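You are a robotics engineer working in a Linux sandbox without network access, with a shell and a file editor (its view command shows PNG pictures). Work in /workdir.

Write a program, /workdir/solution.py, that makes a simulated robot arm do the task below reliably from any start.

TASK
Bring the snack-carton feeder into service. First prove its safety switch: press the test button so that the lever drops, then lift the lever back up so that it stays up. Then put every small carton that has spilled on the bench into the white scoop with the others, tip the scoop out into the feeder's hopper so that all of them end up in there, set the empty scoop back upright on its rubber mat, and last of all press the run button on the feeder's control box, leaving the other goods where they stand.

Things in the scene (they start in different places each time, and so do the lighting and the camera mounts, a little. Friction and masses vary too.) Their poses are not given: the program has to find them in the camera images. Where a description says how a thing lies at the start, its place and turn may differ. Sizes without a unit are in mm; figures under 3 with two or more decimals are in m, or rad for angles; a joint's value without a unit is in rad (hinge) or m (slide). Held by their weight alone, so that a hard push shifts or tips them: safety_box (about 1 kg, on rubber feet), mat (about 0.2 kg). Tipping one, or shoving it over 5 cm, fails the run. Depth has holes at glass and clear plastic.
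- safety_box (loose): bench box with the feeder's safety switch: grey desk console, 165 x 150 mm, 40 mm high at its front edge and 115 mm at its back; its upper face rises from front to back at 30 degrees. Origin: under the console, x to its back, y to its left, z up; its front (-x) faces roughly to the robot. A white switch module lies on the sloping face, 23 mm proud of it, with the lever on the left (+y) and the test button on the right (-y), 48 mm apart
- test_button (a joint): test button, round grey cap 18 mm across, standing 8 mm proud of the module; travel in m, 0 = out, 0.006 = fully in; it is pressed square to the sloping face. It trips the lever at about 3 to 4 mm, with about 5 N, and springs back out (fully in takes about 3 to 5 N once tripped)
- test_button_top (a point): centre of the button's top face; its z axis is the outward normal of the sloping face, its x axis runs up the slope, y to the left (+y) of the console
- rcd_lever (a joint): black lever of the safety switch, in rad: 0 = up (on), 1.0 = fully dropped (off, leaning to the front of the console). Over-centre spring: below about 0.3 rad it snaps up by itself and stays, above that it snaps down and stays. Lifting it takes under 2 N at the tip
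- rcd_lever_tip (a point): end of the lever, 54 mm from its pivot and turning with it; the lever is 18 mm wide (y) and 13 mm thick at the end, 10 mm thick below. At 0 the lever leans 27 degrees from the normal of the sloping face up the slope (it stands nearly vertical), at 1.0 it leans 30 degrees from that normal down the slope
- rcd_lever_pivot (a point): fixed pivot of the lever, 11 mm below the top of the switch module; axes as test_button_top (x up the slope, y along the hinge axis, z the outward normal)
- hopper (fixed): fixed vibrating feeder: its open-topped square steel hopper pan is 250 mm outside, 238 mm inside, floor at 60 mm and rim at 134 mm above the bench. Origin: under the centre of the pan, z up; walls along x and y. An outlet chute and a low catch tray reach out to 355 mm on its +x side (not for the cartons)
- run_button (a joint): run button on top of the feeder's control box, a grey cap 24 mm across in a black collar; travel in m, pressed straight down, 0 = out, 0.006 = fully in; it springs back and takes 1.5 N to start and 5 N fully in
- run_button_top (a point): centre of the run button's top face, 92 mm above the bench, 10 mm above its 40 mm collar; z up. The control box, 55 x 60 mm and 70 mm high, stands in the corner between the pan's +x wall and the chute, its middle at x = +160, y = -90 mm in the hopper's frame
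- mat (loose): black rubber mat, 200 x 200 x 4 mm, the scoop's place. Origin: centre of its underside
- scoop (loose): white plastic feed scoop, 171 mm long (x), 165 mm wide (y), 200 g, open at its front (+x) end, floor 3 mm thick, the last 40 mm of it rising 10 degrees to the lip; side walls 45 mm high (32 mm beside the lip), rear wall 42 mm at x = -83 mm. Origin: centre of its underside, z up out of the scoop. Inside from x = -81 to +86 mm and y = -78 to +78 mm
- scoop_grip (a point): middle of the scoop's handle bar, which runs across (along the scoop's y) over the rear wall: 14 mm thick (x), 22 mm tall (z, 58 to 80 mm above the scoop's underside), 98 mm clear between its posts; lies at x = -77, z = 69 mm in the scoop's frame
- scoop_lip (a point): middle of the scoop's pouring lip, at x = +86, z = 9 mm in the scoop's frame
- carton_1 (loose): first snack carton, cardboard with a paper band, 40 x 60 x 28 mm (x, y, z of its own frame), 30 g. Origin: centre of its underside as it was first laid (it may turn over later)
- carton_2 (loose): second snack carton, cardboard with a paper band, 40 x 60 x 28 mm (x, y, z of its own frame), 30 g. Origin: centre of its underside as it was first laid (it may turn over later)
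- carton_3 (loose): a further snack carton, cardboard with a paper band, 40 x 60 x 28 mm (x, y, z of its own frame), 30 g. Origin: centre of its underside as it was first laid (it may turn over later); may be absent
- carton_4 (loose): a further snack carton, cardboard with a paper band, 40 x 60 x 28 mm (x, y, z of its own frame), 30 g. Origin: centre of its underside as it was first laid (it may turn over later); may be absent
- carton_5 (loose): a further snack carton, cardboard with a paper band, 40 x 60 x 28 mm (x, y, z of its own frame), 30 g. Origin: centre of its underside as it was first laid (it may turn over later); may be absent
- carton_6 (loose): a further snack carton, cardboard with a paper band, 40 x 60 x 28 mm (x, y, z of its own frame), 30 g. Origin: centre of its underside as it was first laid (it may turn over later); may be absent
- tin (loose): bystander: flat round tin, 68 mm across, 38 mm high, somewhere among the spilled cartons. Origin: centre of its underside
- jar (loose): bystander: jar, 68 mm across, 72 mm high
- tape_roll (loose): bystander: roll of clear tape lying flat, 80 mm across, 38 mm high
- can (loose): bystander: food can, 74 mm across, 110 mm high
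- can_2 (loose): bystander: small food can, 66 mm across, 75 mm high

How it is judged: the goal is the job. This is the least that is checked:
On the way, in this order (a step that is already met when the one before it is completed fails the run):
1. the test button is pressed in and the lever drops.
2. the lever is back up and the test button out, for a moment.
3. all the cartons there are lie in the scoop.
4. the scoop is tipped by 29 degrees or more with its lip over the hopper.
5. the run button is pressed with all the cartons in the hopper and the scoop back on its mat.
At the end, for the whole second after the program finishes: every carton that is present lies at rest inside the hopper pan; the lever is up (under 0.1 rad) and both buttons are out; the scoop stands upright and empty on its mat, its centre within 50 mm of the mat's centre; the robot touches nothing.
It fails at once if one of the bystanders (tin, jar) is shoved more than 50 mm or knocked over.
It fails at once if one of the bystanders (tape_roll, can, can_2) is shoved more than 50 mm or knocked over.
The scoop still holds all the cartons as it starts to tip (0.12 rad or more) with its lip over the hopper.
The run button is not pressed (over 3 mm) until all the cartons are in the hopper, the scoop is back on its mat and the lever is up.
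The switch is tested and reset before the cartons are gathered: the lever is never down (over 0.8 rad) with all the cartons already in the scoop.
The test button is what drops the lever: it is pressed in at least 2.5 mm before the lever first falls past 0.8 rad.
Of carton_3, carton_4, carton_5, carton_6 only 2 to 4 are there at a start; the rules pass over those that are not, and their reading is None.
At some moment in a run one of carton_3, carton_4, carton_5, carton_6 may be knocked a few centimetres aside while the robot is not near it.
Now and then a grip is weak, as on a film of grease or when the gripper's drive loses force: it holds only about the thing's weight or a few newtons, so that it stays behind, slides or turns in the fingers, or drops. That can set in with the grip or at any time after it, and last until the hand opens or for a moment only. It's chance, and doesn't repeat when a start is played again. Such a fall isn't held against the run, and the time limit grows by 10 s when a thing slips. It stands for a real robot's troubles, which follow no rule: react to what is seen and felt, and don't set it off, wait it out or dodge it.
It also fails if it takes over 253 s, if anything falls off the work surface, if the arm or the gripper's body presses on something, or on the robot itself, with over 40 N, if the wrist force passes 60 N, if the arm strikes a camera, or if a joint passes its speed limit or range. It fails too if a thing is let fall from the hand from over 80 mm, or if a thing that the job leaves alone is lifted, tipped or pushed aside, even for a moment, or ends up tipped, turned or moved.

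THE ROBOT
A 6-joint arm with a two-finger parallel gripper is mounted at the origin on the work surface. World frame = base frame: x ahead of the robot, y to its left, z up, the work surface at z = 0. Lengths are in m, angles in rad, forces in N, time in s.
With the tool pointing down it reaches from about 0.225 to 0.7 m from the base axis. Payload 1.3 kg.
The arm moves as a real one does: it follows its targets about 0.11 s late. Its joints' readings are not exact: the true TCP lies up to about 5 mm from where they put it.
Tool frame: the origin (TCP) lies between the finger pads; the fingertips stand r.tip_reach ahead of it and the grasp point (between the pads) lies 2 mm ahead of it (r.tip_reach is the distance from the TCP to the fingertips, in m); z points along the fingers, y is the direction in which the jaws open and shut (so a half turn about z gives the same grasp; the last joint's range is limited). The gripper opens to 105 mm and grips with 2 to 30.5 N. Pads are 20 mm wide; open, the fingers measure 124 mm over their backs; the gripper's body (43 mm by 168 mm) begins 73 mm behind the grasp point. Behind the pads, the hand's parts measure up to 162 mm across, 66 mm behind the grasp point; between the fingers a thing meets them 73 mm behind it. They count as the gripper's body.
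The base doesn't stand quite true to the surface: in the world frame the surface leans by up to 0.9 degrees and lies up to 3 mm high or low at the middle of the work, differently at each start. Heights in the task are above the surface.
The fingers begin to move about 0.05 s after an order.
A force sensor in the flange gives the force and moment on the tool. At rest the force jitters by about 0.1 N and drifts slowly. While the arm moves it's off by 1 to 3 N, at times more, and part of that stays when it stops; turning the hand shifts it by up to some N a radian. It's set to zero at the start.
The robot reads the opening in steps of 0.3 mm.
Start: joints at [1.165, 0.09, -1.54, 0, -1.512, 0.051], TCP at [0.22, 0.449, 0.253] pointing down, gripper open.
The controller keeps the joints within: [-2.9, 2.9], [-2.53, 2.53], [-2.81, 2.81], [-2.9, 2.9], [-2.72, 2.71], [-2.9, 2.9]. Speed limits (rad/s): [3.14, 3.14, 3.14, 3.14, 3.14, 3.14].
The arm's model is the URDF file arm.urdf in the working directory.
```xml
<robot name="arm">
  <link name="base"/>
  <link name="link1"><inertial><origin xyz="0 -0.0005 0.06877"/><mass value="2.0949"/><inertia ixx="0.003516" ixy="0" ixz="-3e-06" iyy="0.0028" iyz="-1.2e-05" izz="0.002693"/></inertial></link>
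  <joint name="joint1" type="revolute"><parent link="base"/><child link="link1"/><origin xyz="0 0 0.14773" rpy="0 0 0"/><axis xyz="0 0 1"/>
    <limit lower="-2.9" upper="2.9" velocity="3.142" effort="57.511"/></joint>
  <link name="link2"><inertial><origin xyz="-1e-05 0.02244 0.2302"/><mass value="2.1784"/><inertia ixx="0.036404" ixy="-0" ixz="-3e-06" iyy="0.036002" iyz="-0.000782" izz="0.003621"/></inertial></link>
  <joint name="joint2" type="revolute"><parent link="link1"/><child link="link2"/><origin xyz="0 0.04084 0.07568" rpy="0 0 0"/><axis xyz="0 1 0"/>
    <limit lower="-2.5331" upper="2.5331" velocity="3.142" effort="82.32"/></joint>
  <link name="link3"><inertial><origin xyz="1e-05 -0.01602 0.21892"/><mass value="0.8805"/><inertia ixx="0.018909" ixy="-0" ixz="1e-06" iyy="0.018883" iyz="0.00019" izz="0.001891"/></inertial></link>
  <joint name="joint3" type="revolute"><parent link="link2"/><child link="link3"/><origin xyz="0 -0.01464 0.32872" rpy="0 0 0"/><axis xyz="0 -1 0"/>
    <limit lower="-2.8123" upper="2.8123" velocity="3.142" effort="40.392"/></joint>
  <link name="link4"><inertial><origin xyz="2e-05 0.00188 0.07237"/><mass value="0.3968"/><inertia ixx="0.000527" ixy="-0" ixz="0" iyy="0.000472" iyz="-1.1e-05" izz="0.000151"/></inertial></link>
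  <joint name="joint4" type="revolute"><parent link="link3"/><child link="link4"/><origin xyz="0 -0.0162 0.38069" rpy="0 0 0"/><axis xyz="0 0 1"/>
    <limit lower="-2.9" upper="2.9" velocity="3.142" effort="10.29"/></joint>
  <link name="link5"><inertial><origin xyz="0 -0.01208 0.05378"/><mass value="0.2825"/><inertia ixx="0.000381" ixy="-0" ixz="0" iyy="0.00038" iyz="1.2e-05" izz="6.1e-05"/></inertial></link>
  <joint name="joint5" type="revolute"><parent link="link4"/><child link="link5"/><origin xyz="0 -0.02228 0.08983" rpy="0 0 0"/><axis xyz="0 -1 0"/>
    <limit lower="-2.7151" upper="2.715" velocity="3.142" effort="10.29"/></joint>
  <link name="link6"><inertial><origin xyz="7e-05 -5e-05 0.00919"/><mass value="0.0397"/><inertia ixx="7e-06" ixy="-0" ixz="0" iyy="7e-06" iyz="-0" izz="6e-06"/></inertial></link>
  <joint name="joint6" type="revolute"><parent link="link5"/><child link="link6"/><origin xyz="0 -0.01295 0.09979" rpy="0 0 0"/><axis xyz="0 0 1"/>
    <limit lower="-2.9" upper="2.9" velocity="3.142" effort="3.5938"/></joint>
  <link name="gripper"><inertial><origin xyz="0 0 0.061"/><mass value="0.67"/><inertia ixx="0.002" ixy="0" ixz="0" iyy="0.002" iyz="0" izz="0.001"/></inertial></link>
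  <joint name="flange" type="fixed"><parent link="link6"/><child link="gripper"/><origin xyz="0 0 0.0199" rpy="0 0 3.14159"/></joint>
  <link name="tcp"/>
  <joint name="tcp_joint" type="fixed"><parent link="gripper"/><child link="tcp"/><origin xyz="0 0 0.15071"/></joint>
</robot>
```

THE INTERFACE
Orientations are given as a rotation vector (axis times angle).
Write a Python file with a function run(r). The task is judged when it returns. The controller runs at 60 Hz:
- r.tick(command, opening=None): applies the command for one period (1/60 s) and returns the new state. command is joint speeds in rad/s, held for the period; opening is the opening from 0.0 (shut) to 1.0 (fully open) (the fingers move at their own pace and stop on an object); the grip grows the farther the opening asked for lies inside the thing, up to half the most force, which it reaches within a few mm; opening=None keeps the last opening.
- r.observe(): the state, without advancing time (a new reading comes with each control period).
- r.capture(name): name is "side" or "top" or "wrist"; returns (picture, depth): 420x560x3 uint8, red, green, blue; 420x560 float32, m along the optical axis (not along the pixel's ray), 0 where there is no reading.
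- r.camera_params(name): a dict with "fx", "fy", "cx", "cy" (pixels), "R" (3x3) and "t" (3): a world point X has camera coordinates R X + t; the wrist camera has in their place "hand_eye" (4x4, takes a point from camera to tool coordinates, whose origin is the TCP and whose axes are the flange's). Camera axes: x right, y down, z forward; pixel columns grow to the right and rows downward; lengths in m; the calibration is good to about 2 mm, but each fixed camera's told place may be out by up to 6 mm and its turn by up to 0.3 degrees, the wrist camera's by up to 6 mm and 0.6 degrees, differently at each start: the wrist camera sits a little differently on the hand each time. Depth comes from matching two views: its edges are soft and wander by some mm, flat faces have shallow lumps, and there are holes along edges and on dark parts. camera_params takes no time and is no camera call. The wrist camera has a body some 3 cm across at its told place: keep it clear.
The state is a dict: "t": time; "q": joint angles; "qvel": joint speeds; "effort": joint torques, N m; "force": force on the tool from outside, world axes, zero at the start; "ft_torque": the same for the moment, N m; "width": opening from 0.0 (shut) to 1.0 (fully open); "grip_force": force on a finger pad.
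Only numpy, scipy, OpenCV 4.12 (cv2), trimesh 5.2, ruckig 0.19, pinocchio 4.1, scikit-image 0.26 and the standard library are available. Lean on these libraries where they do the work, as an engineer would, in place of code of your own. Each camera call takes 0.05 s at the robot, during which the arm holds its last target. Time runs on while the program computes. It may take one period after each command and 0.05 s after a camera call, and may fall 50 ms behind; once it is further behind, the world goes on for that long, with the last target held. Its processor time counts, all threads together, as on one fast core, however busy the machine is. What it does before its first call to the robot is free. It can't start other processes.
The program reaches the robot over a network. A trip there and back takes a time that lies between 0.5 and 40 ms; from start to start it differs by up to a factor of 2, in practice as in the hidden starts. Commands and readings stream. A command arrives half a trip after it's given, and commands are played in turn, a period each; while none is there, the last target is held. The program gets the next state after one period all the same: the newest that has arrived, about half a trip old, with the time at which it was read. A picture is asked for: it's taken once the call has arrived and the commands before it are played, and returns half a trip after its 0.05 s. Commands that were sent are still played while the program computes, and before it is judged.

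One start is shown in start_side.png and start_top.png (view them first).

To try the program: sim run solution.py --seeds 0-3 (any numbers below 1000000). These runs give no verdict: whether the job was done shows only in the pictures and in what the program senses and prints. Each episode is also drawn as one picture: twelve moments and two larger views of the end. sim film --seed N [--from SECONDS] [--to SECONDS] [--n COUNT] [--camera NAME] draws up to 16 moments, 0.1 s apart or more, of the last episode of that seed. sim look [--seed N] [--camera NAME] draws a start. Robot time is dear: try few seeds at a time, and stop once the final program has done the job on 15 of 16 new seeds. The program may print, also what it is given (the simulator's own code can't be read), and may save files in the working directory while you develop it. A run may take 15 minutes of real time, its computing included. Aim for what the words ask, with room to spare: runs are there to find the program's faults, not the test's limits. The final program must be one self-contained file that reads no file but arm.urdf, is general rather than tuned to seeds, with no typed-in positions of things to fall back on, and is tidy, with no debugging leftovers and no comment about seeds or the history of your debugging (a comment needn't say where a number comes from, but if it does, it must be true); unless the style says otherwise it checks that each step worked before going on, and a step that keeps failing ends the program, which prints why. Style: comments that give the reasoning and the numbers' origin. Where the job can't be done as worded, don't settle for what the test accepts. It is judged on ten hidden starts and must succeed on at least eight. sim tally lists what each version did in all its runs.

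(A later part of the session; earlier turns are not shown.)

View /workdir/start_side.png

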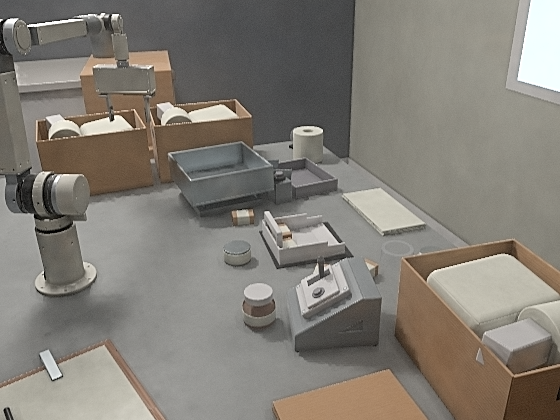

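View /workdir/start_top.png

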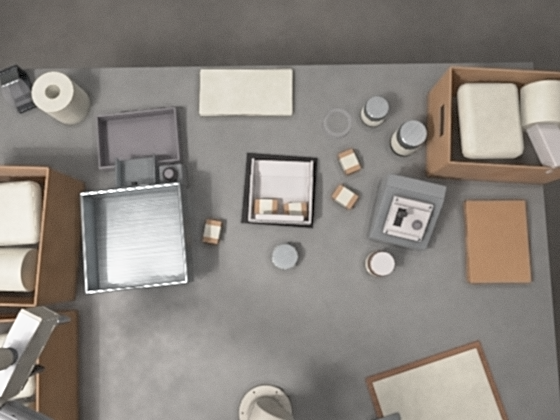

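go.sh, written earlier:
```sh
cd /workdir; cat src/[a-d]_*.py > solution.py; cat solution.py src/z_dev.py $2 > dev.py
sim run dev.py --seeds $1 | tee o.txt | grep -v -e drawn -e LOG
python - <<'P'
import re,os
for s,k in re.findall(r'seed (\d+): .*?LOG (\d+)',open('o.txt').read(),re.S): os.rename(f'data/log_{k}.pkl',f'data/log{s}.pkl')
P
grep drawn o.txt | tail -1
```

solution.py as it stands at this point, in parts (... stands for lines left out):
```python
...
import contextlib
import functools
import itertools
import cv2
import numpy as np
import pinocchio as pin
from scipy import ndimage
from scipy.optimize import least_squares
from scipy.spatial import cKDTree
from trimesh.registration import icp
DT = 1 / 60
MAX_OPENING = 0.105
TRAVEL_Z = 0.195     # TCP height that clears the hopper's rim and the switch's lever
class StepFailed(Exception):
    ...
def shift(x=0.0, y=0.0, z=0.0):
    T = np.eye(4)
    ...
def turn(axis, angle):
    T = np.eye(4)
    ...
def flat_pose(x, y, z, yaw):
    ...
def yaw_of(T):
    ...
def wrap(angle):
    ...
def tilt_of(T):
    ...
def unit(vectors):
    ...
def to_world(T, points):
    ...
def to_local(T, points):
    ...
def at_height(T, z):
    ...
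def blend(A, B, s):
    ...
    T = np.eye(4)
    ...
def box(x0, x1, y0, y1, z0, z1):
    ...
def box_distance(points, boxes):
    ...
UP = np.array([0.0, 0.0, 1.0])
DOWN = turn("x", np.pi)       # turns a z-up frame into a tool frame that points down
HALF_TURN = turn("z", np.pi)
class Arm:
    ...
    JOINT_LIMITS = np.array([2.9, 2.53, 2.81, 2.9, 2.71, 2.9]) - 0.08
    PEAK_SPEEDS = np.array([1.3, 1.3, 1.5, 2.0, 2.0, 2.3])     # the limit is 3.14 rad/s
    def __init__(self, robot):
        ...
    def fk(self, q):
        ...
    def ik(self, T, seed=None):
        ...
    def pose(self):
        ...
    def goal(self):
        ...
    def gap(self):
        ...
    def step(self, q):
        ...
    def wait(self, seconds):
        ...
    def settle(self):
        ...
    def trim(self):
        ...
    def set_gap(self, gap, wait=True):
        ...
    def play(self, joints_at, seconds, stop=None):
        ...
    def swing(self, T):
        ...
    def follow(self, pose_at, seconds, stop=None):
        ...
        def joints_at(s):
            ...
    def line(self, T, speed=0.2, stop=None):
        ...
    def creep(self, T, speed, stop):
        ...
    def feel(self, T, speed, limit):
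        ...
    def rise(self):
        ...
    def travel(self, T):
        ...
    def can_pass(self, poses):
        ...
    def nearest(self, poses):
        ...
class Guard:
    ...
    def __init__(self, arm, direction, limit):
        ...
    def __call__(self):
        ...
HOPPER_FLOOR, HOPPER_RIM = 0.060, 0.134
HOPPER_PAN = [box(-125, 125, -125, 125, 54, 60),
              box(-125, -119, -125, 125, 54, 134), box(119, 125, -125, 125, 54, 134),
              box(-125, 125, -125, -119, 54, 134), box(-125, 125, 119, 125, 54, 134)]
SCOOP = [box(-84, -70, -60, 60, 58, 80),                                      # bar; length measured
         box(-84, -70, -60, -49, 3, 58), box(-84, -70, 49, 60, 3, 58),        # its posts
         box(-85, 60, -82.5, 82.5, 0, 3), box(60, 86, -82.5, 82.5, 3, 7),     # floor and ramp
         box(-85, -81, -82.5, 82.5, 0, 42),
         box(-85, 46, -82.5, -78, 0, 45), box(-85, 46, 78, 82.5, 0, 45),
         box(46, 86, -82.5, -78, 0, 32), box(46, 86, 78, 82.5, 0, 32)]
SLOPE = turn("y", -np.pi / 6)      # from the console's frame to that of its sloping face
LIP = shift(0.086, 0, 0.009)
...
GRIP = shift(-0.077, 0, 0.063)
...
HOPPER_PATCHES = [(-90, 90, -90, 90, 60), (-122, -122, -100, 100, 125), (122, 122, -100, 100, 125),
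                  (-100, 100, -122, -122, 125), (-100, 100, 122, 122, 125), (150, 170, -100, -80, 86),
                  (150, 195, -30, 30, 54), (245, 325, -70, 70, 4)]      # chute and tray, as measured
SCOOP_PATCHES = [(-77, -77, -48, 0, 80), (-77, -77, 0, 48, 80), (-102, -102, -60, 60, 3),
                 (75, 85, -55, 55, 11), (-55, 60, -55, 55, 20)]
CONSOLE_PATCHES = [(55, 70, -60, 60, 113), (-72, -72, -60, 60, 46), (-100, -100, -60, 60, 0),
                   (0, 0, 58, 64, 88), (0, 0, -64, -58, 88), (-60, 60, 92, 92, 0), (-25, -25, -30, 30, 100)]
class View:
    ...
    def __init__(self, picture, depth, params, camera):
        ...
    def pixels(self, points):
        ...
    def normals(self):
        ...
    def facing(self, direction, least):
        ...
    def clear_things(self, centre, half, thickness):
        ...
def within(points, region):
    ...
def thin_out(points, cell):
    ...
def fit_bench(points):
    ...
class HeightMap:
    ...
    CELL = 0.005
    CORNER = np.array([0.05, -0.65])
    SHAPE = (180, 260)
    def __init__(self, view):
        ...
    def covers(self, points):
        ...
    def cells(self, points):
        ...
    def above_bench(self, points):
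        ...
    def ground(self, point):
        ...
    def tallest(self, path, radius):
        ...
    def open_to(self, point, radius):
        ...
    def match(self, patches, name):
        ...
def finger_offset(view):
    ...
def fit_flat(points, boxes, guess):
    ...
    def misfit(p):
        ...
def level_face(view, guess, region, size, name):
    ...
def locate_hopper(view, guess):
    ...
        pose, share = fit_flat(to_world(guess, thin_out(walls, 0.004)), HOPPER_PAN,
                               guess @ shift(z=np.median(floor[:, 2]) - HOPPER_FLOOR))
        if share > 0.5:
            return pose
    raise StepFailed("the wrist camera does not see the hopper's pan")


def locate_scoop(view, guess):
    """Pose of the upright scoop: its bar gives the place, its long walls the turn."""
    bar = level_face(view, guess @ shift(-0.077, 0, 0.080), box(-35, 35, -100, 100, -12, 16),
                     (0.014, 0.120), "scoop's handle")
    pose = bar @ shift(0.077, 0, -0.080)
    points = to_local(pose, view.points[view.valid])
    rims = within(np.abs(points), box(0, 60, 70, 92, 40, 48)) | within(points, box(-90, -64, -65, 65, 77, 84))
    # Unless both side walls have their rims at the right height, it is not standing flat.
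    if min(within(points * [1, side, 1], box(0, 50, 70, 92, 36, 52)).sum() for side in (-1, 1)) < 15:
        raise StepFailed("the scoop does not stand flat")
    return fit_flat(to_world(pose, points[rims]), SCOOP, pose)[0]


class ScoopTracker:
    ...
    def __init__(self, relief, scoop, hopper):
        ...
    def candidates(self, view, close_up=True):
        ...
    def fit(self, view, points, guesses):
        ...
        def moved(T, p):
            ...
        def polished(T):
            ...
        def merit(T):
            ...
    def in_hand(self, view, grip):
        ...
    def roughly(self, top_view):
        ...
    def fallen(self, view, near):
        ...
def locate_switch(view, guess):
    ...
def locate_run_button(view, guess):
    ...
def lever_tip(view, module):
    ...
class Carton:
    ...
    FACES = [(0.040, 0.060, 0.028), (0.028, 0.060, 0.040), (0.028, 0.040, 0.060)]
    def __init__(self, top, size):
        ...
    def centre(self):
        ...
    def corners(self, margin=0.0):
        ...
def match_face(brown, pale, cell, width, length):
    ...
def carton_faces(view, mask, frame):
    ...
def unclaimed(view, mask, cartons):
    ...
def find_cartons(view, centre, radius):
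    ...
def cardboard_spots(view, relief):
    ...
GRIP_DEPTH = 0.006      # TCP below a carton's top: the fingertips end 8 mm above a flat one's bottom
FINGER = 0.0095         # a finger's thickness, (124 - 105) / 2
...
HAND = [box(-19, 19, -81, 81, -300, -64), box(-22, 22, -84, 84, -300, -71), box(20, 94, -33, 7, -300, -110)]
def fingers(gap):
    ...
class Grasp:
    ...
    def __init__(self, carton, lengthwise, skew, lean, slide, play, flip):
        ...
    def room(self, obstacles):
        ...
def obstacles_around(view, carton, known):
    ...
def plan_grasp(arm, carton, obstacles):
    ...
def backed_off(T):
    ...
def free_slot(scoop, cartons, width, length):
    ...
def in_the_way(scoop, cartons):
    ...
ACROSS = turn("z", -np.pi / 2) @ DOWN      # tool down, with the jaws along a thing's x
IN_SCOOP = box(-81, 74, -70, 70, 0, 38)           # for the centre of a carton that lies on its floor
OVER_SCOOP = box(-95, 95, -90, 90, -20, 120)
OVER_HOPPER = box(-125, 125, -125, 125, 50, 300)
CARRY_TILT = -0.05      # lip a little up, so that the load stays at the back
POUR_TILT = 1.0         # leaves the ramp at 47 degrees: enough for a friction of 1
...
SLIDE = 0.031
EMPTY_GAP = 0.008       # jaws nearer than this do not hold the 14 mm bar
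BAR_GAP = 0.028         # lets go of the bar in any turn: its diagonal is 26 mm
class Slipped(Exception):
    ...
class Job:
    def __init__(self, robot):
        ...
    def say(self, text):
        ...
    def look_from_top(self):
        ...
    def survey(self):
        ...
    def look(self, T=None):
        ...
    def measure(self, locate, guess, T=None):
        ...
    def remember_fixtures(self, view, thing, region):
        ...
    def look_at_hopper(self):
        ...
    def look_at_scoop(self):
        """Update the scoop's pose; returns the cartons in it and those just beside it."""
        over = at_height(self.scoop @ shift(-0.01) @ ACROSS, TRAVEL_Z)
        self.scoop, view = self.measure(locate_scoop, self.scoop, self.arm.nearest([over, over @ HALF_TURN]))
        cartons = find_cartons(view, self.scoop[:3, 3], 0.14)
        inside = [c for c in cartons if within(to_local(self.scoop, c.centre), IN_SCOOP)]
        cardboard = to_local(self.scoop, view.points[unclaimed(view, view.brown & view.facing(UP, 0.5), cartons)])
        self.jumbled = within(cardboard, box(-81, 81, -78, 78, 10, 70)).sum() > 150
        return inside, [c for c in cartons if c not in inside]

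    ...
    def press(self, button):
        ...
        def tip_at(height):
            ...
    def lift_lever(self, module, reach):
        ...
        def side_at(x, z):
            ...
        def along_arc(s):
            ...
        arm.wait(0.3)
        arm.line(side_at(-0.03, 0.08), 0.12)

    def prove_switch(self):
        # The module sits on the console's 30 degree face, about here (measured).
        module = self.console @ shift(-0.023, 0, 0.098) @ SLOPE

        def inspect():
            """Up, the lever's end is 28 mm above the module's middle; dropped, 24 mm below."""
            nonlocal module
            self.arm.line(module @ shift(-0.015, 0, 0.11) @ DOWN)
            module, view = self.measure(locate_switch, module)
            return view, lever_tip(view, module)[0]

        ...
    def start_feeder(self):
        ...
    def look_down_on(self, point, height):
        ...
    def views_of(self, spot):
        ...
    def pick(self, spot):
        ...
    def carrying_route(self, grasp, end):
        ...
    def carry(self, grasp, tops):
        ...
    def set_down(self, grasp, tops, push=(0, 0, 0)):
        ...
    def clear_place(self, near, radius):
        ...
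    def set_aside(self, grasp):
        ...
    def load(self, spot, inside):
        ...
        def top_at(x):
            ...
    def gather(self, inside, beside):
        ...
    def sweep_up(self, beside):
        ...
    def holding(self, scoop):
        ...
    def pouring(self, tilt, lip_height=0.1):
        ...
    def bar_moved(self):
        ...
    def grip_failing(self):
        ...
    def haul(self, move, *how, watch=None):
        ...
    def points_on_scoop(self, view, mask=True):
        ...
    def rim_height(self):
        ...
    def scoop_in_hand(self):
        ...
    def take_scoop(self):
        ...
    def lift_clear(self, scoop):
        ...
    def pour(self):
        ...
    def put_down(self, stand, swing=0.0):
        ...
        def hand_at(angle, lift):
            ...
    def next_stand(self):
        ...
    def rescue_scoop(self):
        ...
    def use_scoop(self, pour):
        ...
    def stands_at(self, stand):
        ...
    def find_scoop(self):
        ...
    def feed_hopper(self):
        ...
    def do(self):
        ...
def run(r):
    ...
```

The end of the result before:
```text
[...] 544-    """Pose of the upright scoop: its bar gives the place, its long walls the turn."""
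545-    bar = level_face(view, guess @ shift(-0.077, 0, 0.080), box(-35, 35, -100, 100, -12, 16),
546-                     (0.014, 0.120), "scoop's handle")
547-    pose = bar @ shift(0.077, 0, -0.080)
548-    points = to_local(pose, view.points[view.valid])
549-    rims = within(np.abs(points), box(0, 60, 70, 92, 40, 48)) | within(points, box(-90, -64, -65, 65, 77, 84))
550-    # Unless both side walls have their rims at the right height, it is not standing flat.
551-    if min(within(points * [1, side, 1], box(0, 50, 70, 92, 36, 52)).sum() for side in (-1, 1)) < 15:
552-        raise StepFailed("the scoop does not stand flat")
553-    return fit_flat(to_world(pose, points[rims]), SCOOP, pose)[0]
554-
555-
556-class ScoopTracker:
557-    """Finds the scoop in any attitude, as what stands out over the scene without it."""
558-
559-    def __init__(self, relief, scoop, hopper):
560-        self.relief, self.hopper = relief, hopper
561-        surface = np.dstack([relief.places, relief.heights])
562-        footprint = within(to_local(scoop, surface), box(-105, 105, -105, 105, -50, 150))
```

```bash
cd /workdir; cp solution.py final_v22.py; bash go.sh 606; cat sv.py; grep -n "locate_scoop" -B8 -A6 solution.py | sed -n 20,120p; grep -n "def inspect" -A25 solution.py
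```

```text
seed 606: ran (21.88 s, 0.68 s of it while the program computed)
  peaks (forces smoothed over 0.04 s; joint_speed as a share of its limit): {'wrist_N': 8.87, 'joint_speed': 0.6}
  printed:
      10.4 s  pressed 8.9 mm deep with 7.8 N
      11.1 s  the lever has dropped
      17.4 s  the lever is up again
    Stopped: what the wrist camera sees has not the size of the scoop's handle.
1 run
seed 606 drawn, picture: /workdir/pics/film_149_606.png
import pickle,sys,cv2,numpy as np
L=pickle.load(open(f'data/log{sys.argv[1]}.pkl','rb'));a,b=map(float,sys.argv[2:4])
I=[cv2.putText(v[0][...,::-1].copy(),f'{t:.1f}',(5,25),0,.9,(0,255,0),2) for t,v in L['views'] if a<=t<=b]
while len(I)%3:I.append(I[0]*0)
cv2.imwrite('m.png',np.vstack([np.hstack(I[i:i+3]) for i in range(0,len(I),3)]))
971-        return view
972-
973-    def look_at_scoop(self):
974-        """Update the scoop's pose; returns the cartons in it and those just beside it."""
975-        over = at_height(self.scoop @ shift(-0.01) @ ACROSS, TRAVEL_Z)
976:        self.scoop, view = self.measure(locate_scoop, self.scoop, self.arm.nearest([over, over @ HALF_TURN]))
977-        cartons = find_cartons(view, self.scoop[:3, 3], 0.14)
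978-        inside = [c for c in cartons if within(to_local(self.scoop, c.centre), IN_SCOOP)]
979-        cardboard = to_local(self.scoop, view.points[unclaimed(view, view.brown & view.facing(UP, 0.5), cartons)])
980-        self.jumbled = within(cardboard, box(-81, 81, -78, 78, 10, 70)).sum() > 150
981-        return inside, [c for c in cartons if c not in inside]
982-
1032:        def inspect():
1033-            """Up, the lever's end is 28 mm above the module's middle; dropped, 24 mm below."""
1034-            nonlocal module
1035-            self.arm.line(module @ shift(-0.015, 0, 0.11) @ DOWN)
1036-            module, view = self.measure(locate_switch, module)
1037-            return view, lever_tip(view, module)[0]
1038-
1039-        self.arm.travel(module @ shift(-0.015, 0, 0.125) @ DOWN)
1040-        self.remember_fixtures(inspect()[0], self.console, box(-100, 100, -95, 95, 50, 160))
1041-        for _ in range(3):
1042-            # The button is 5 mm down the slope from the module's middle (measured).
1043-            self.press(module @ shift(-0.005, -0.024, 0.008))
1044-            if inspect()[1] < -0.015:
1045-                break
1046-        else:
1047-            raise StepFailed("the test button does not drop the lever")
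1048-        self.say("the lever has dropped")
1049-        # The lever was seen at its dead point with the fingers 8 mm past the pivot,
1050-        # and the 0.3 rad from there to its stop are about 11 mm more.
1051-        for reach in (0.014, 0.017, 0.020):
1052-            self.lift_lever(module, reach)
1053-            if inspect()[1] > 0.023:
1054-                break
1055-        else:
1056-            raise StepFailed("the lever does not stay up")
1057-        self.say("the lever is up again")
```

```bash
cd /workdir; python sv.py 606 17.5 30; sed -n 935,972p solution.py; grep -n "^class Job" -A45 solution.py; cat src/z_dev.py
```

View /workdir/m.png

```text
        self.arm.wait(0.1)
        self.look_from_top()
        return [spot for spot in cardboard_spots(self.top, self.relief)
                if not within(to_local(self.scoop, spot), OVER_SCOOP)
                and all(np.linalg.norm(spot - false) > 0.012 for false in self.false_spots)]

    def look(self, T=None):
        """A wrist view, from pose T if given, with the hand itself masked out."""
        if T is not None:
            self.arm.rise()
            self.arm.set_gap(MAX_OPENING, wait=False)      # out of the middle of the picture
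            self.arm.travel(T)
        self.arm.settle()
        tool = self.arm.pose
        view = View(*self.robot.capture("wrist"), self.wrist, tool @ self.hand_eye)
        local = to_local(tool, view.points)
        hand = np.any([within(local, (centre, half + 0.004)) for centre, half in HAND + fingers(self.arm.gap)], axis=0)
        view.valid &= ~ndimage.binary_dilation(hand & view.valid, iterations=4)
        return view

    def measure(self, locate, guess, T=None):
        """Locate a thing in a wrist view, with up to three pictures. Returns its pose and the view."""
        view = self.look(T)
        for _ in range(2):
            with contextlib.suppress(StepFailed):
                return locate(view, guess), view
            self.arm.line(self.arm.goal @ shift(-0.005, 0, -0.008))      # try a slightly different viewpoint
            view = self.look()
        return locate(view, guess), view

    def remember_fixtures(self, view, thing, region):
        points = view.points[view.valid]
        self.fixtures = np.vstack([self.fixtures, thin_out(points[within(to_local(thing, points), region)], 0.004)])

    def look_at_hopper(self):
        self.hopper, view = self.measure(locate_hopper, self.hopper, self.hopper @ shift(z=0.27) @ DOWN)
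        return view

897:class Job:
898-    def __init__(self, robot):
899-        self.robot = robot
900-        self.arm = Arm(robot)
901-        self.wrist = robot.camera_params("wrist")
902-        told = np.array(self.wrist["hand_eye"])
903-        self.hand_eye = shift(*-finger_offset(View(*robot.capture("wrist"), self.wrist, told))) @ told
904-        self.look_from_top()
905-        self.hopper = self.relief.match(HOPPER_PATCHES, "hopper")
906-        self.scoop = self.relief.match(SCOOP_PATCHES, "scoop")
907-        self.console = self.relief.match(CONSOLE_PATCHES, "safety box")
908-        self.home = None                        # the scoop's pose on its mat
909-        self.stand = None                       # where the scoop was last put down
910-        self.fixtures = np.empty((0, 3))        # points of tall things that stay put
911-        self.false_spots = []                   # cardboard-coloured, but no carton
912-        self.count = 0                          # how many cartons there are known to be
913-        self.jumbled = False                    # the scoop holds cardboard besides the cartons made out
914-        self.tracker = None
915-        self.hold = ACROSS                      # the hand's turn on the scoop's bar
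916-        self.tipped = False                     # the full scoop has been tipped over the hopper
917-        self.loaded = False                     # the scoop may hold cartons
918-        self.mat_clear = True                   # no carton can have spilled on the mat
919-
920-    def say(self, text):
921-        print(f"{self.arm.state['t']:6.1f} s  {text}")
922-
923-    # ---- looking
924-
925-    def look_from_top(self):
926-        params = self.robot.camera_params("top")
927-        world = np.eye(4)
928-        world[:3, :3], world[:3, 3] = params["R"], params["t"]
929-        self.top = View(*self.robot.capture("top"), params, np.linalg.inv(world))
930-        self.relief = HeightMap(self.top)
931-
932-    def survey(self):
933-        """Swing the arm out of the top camera's way; returns the cardboard outside the scoop."""
934-        self.arm.travel(turn("z", 1.25) @ shift(0.27, 0, 0.28) @ DOWN)
935-        self.arm.wait(0.1)
936-        self.look_from_top()
937-        return [spot for spot in cardboard_spots(self.top, self.relief)
938-                if not within(to_local(self.scoop, spot), OVER_SCOOP)
939-                and all(np.linalg.norm(spot - false) > 0.012 for false in self.false_spots)]
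940-
941-    def look(self, T=None):
942-        """A wrist view, from pose T if given, with the hand itself masked out."""


_run = run
def run(r):
    import pickle, traceback
    np.set_printoptions(precision=4, suppress=True, linewidth=200)
    L = dict(ticks=[], views=[])
    class P:
        tip_reach = r.tip_reach
        def observe(s): return r.observe()
        def camera_params(s, n): return r.camera_params(n)
        def capture(s, n): return r.capture(n)
        def tick(s, c, o=None):
            if 'inject' in globals(): o = inject(o, L['ticks'][-1][0]) if L['ticks'] else o
            st = r.tick(c, o); L['ticks'].append((st, o)); return st
    vi = View.__init__
    def init(s, *a):
        L['views'].append((L['ticks'][-1][0]['t'] if L['ticks'] else 0, a)); vi(s, *a)
    View.__init__ = init
    global plan_grasp, free_slot
    pg, fs = plan_grasp, free_slot
    def plan_grasp(arm, c, o):
        g = pg(arm, c, o)
        print('    grasp', c.centre, c.width, c.length, g and np.array([g.cost, g.span, g.room(o), g.pose[2, 2]])); return g
    def free_slot(s, cs, *c):
        o = fs(s, cs, *c); 0 and print('    slot', o and np.array(o), [tuple(int(v) for v in to_local(s, k.centre) * 1000) for k in cs]); return o
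    ih, fa = ScoopTracker.in_hand, ScoopTracker.fallen
    def in_hand(s, v, g):
        T = ih(s, v, g); print('    in hand', None if T is None else pin.log6(np.linalg.inv(g) @ T @ GRIP).vector); return T
    def fallen(s, v, n):
        T = fa(s, v, n); print('    fallen', n, None if T is None else (T[:3, 3], tilt_of(T), yaw_of(T))); return T
    ScoopTracker.in_hand, ScoopTracker.fallen = in_hand, fallen
    ps = Job.points_on_scoop
    def pos(s, v, m=True):
        p = ps(s, v, m)
        if m is True:
            w = p[within(p * [1, 0, 1], box(5, 40, -1, 1, 15, 60)) & (np.abs(np.abs(p[:, 1]) - 0.08) < 0.007)]; print('    rim', len(w), len(w) and np.percentile(w[:, 2], 95).round(4))
        else: print('    left', within(p, box(-75, 80, -72, 72, 14, 60)).sum())
        return p
    Job.points_on_scoop = pos
    try: _run(P())
    except Exception: print(traceback.format_exc()[-700:])
    k = int(abs(r.camera_params('top')['t'][0]) * 1e6); print('LOG', k)
    pickle.dump(L, open(f'data/log_{k}.pkl', 'wb'))
```

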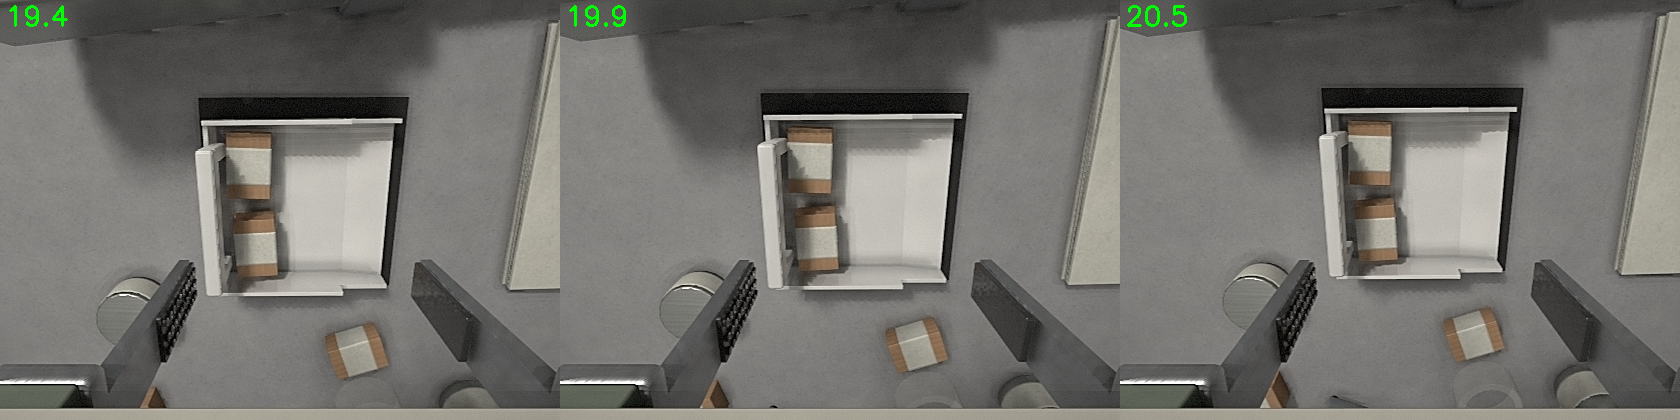

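```bash
cd /workdir; cat > t606.py <<'E'
from solution import *
import pickle,glob
np.set_printoptions(precision=4,suppress=True)
L=pickle.load(open('data/log606.pkl','rb'))
g0=HeightMap(View(*L['views'][1][1])).match(SCOOP_PATCHES,'s')
I=[]
for t,a in L['views']:
    if t<18: continue
    v=View(*a); g=g0@shift(-.077,0,.08)
    m=v.facing(g[:3,2],.85)&within(to_local(g,v.points),box(-35,35,-100,100,-12,16))
    p=to_local(g,v.points[m]); h=np.sort(p[:,2]); low=h[np.argmax(np.searchsorted(h,h+.004)-np.arange(len(h)))]
    q=p[abs(p[:,2]-low-.002)<.003]
    print(len(p),len(q),low,np.percentile(p,[1,99],axis=0).ravel(),np.percentile(q,[1,99],axis=0).ravel(),np.polyfit(p[:,1],p[:,2],1))
    im=a[0][...,::-1].copy(); im[a[1]==0]=(255,0,0); im[m]=(0,0,255); im[m&(abs(to_local(g,v.points)[...,2]-low-.002)<.003)]=(0,255,0)
    I.append(cv2.resize(im[100:350,80:300],None,fx=2.5,fy=2.5,interpolation=0))
cv2.imwrite('m.png',np.hstack(I))
E
python t606.py; grep -n "level_face" -B2 -A2 solution.py; grep -n "^class View" -A45 solution.py
```

View /workdir/m.png

```text
177 177 -0.01199783113443556 [-0.005  -0.0126 -0.012   0.0037  0.0471 -0.0114] [-0.005  -0.0126 -0.012   0.0037  0.0471 -0.0114] [ 0.0009 -0.0118]
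160 160 -0.011998174827990676 [-0.0045 -0.0184 -0.012   0.0034  0.0466 -0.0115] [-0.0045 -0.0184 -0.012   0.0034  0.0466 -0.0115] [ 0.0012 -0.0118]
159 159 -0.011999511857220646 [-0.0043 -0.0289 -0.012   0.0031  0.0477 -0.0113] [-0.0043 -0.0289 -0.012   0.0031  0.0477 -0.0113] [ 0.0034 -0.0119]
510-
511-
512:def level_face(view, guess, region, size, name):
513-    """Pose of a flat face of known size that lies parallel to the xy plane of `guess`."""
514-    points = to_local(guess, view.points[view.facing(guess[:3, 2], 0.85)])
--
543-def locate_scoop(view, guess):
544-    """Pose of the upright scoop: its bar gives the place, its long walls the turn."""
545:    bar = level_face(view, guess @ shift(-0.077, 0, 0.080), box(-35, 35, -100, 100, -12, 16),
546-                     (0.014, 0.120), "scoop's handle")
547-    pose = bar @ shift(0.077, 0, -0.080)
--
634-    guess = flat_pose(*guess[:3, 3], np.arctan2(-normal[1], -normal[0])) @ SLOPE
635-    # The module's raised middle was measured as 68 x 92 mm.
636:    return level_face(view, guess, box(-65, 65, -70, 70, -15, 15), (0.068, 0.092), "switch module")
637-
638-
639-def locate_run_button(view, guess):
640:    cap = level_face(view, guess, box(-22, 22, -22, 22, -5, 7), (0.024, 0.024), "run button")
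641-    return flat_pose(*cap[:3, 3], yaw_of(guess))      # a round cap has no turn of its own
642-
346:class View:
347-    """A picture with a point in space for each pixel."""
348-
349-    def __init__(self, picture, depth, params, camera):
350-        self.params, self.camera = params, camera
351-        rows, columns = np.indices(depth.shape)
352-        rays = np.dstack([(columns - params["cx"]) / params["fx"],
353-                          (rows - params["cy"]) / params["fy"], np.ones(depth.shape)])
354-        self.depth = depth = cv2.medianBlur(depth, 3)      # also fills the one-pixel holes
355-        self.points = to_world(camera, rays * depth[..., None])
356-        self.holes = depth == 0
357-        self.valid = ~self.holes
358-        # Cardboard is the only warm-coloured stuff about. Once the light's tint is
359-        # taken out, a ratio of the channels holds in light and in shade.
360-        colour = cv2.blur(picture, (2, 2)).astype(np.float32)
361-        warmth = (colour[..., 0] - colour[..., 2]) / (colour.sum(axis=2) + 60)
362-        self.warmth = warmth - np.median(warmth[warmth < 0.06])
363-        self.brown = self.warmth > 0.07
364-
365-    def pixels(self, points):
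366-        """Column and row of each point."""
367-        p = to_local(self.camera, points)
368-        return np.stack([p[..., 0] / p[..., 2] * self.params["fx"] + self.params["cx"],
369-                         p[..., 1] / p[..., 2] * self.params["fy"] + self.params["cy"]], axis=-1)
370-
371-    @functools.cached_property
372-    def normals(self):
373-        smooth = cv2.blur(self.points, (3, 3))
374-        return unit(np.cross(np.gradient(smooth, axis=0), np.gradient(smooth, axis=1)))
375-
376-    def facing(self, direction, least):
377-        """Mask of the surfaces whose normal has at least that cosine with a direction."""
378-        return self.valid & (np.sum(self.normals * direction, axis=2) > least)
379-
380-    def clear_things(self, centre, half, thickness):
381-        """Points for see-through things, which show only as holes in the depth.
382-
383-        The tape roll is 38 mm high, so where it stands both its foot and its top
384-        fall on holes. Holes under `thickness` pixels wide are mere edge noise.
385-        """
386-        holes = cv2.morphologyEx(self.holes.astype(np.uint8), cv2.MORPH_OPEN, np.ones((thickness,) * 2))
387-        x, y = np.mgrid[-half:half:0.003, -half:half:0.003]
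388-        ground = np.dstack([x, y, np.zeros_like(x)]) + centre
389-        hits = [cv2.remap(holes, self.pixels(ground + [0, 0, z]).astype(np.float32), None, cv2.INTER_NEAREST)
390-                for z in (0.007, 0.031)]
391-        return ground[np.all(hits, axis=0)] + [0, 0, 0.038]
```

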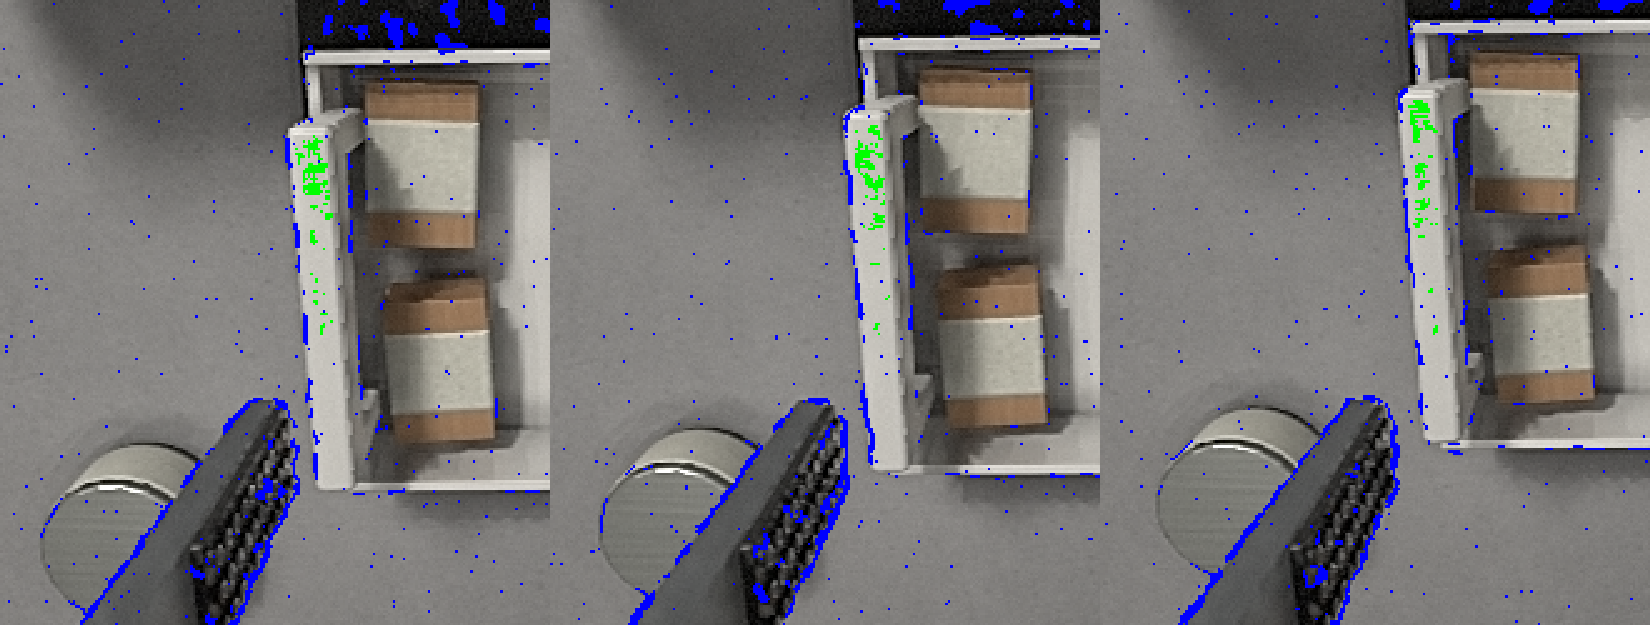

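```bash
cd /workdir; cat > t607.py <<'E'
from solution import *
import pickle,glob
for f in sorted(glob.glob('data/log*.pkl')):
    try:
        L=pickle.load(open(f,'rb')); g0=HeightMap(View(*L['views'][1][1])).match(SCOOP_PATCHES,'s')
    except Exception as e: print(f,'skip'); continue
    for t,a in L['views'][2:12]:
        g=g0@shift(-.077,0,.08)
        if 'hand_eye' not in a[2] or t<12: continue
        try: b=level_face(View(*a),g,box(-35,35,-100,100,-24,24),(.014,.12),'h')
        except StepFailed: continue
        print(f,round(t,1),(to_local(g,b[:3,3])*1000).round(1)); break
E
python t607.py; cmp solution.py final_v22.py && echo same; sim tally | tail -3
```

```text
data/log0.pkl 18.2 [-1.9  3.5  0.1]
data/log1.pkl 17.4 [  5.1 -27.4   5.7]
data/log107.pkl 19.5 [-2.5 24.8  8.5]
data/log2.pkl 18.6 [-5.2  7.9  3.7]
data/log3.pkl 19.1 [ 3.6 16.7 -3.1]
data/log503.pkl 19.1 [ 5.8 -9.8  6.4]
data/log510.pkl 19.0 [ 8.1 -0.3 -2.6]
data/log6.pkl 20.2 [0.8 6.7 2.1]
data/log606.pkl 19.4 [  0.   -9.5 -12.6]
data/log7.pkl 20.2 [ 2.   7.2 -0. ]
same
version 20, dev.py: 2 runs, on seeds 503,510; peak wrist force 11 N, highest fall 25 mm, largest shift of a thing to be left alone 0 mm
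version 21, dev.py: 3 runs, on seeds 503,510,606; peak wrist force 14 N, highest fall 17 mm, largest shift of a thing to be left alone 0 mm
version 22, solution.py as it stands: 16 runs, on seeds 600-615; peak wrist force 13 N, highest fall 22 mm, largest shift of a thing to be left alone 0 mm
```

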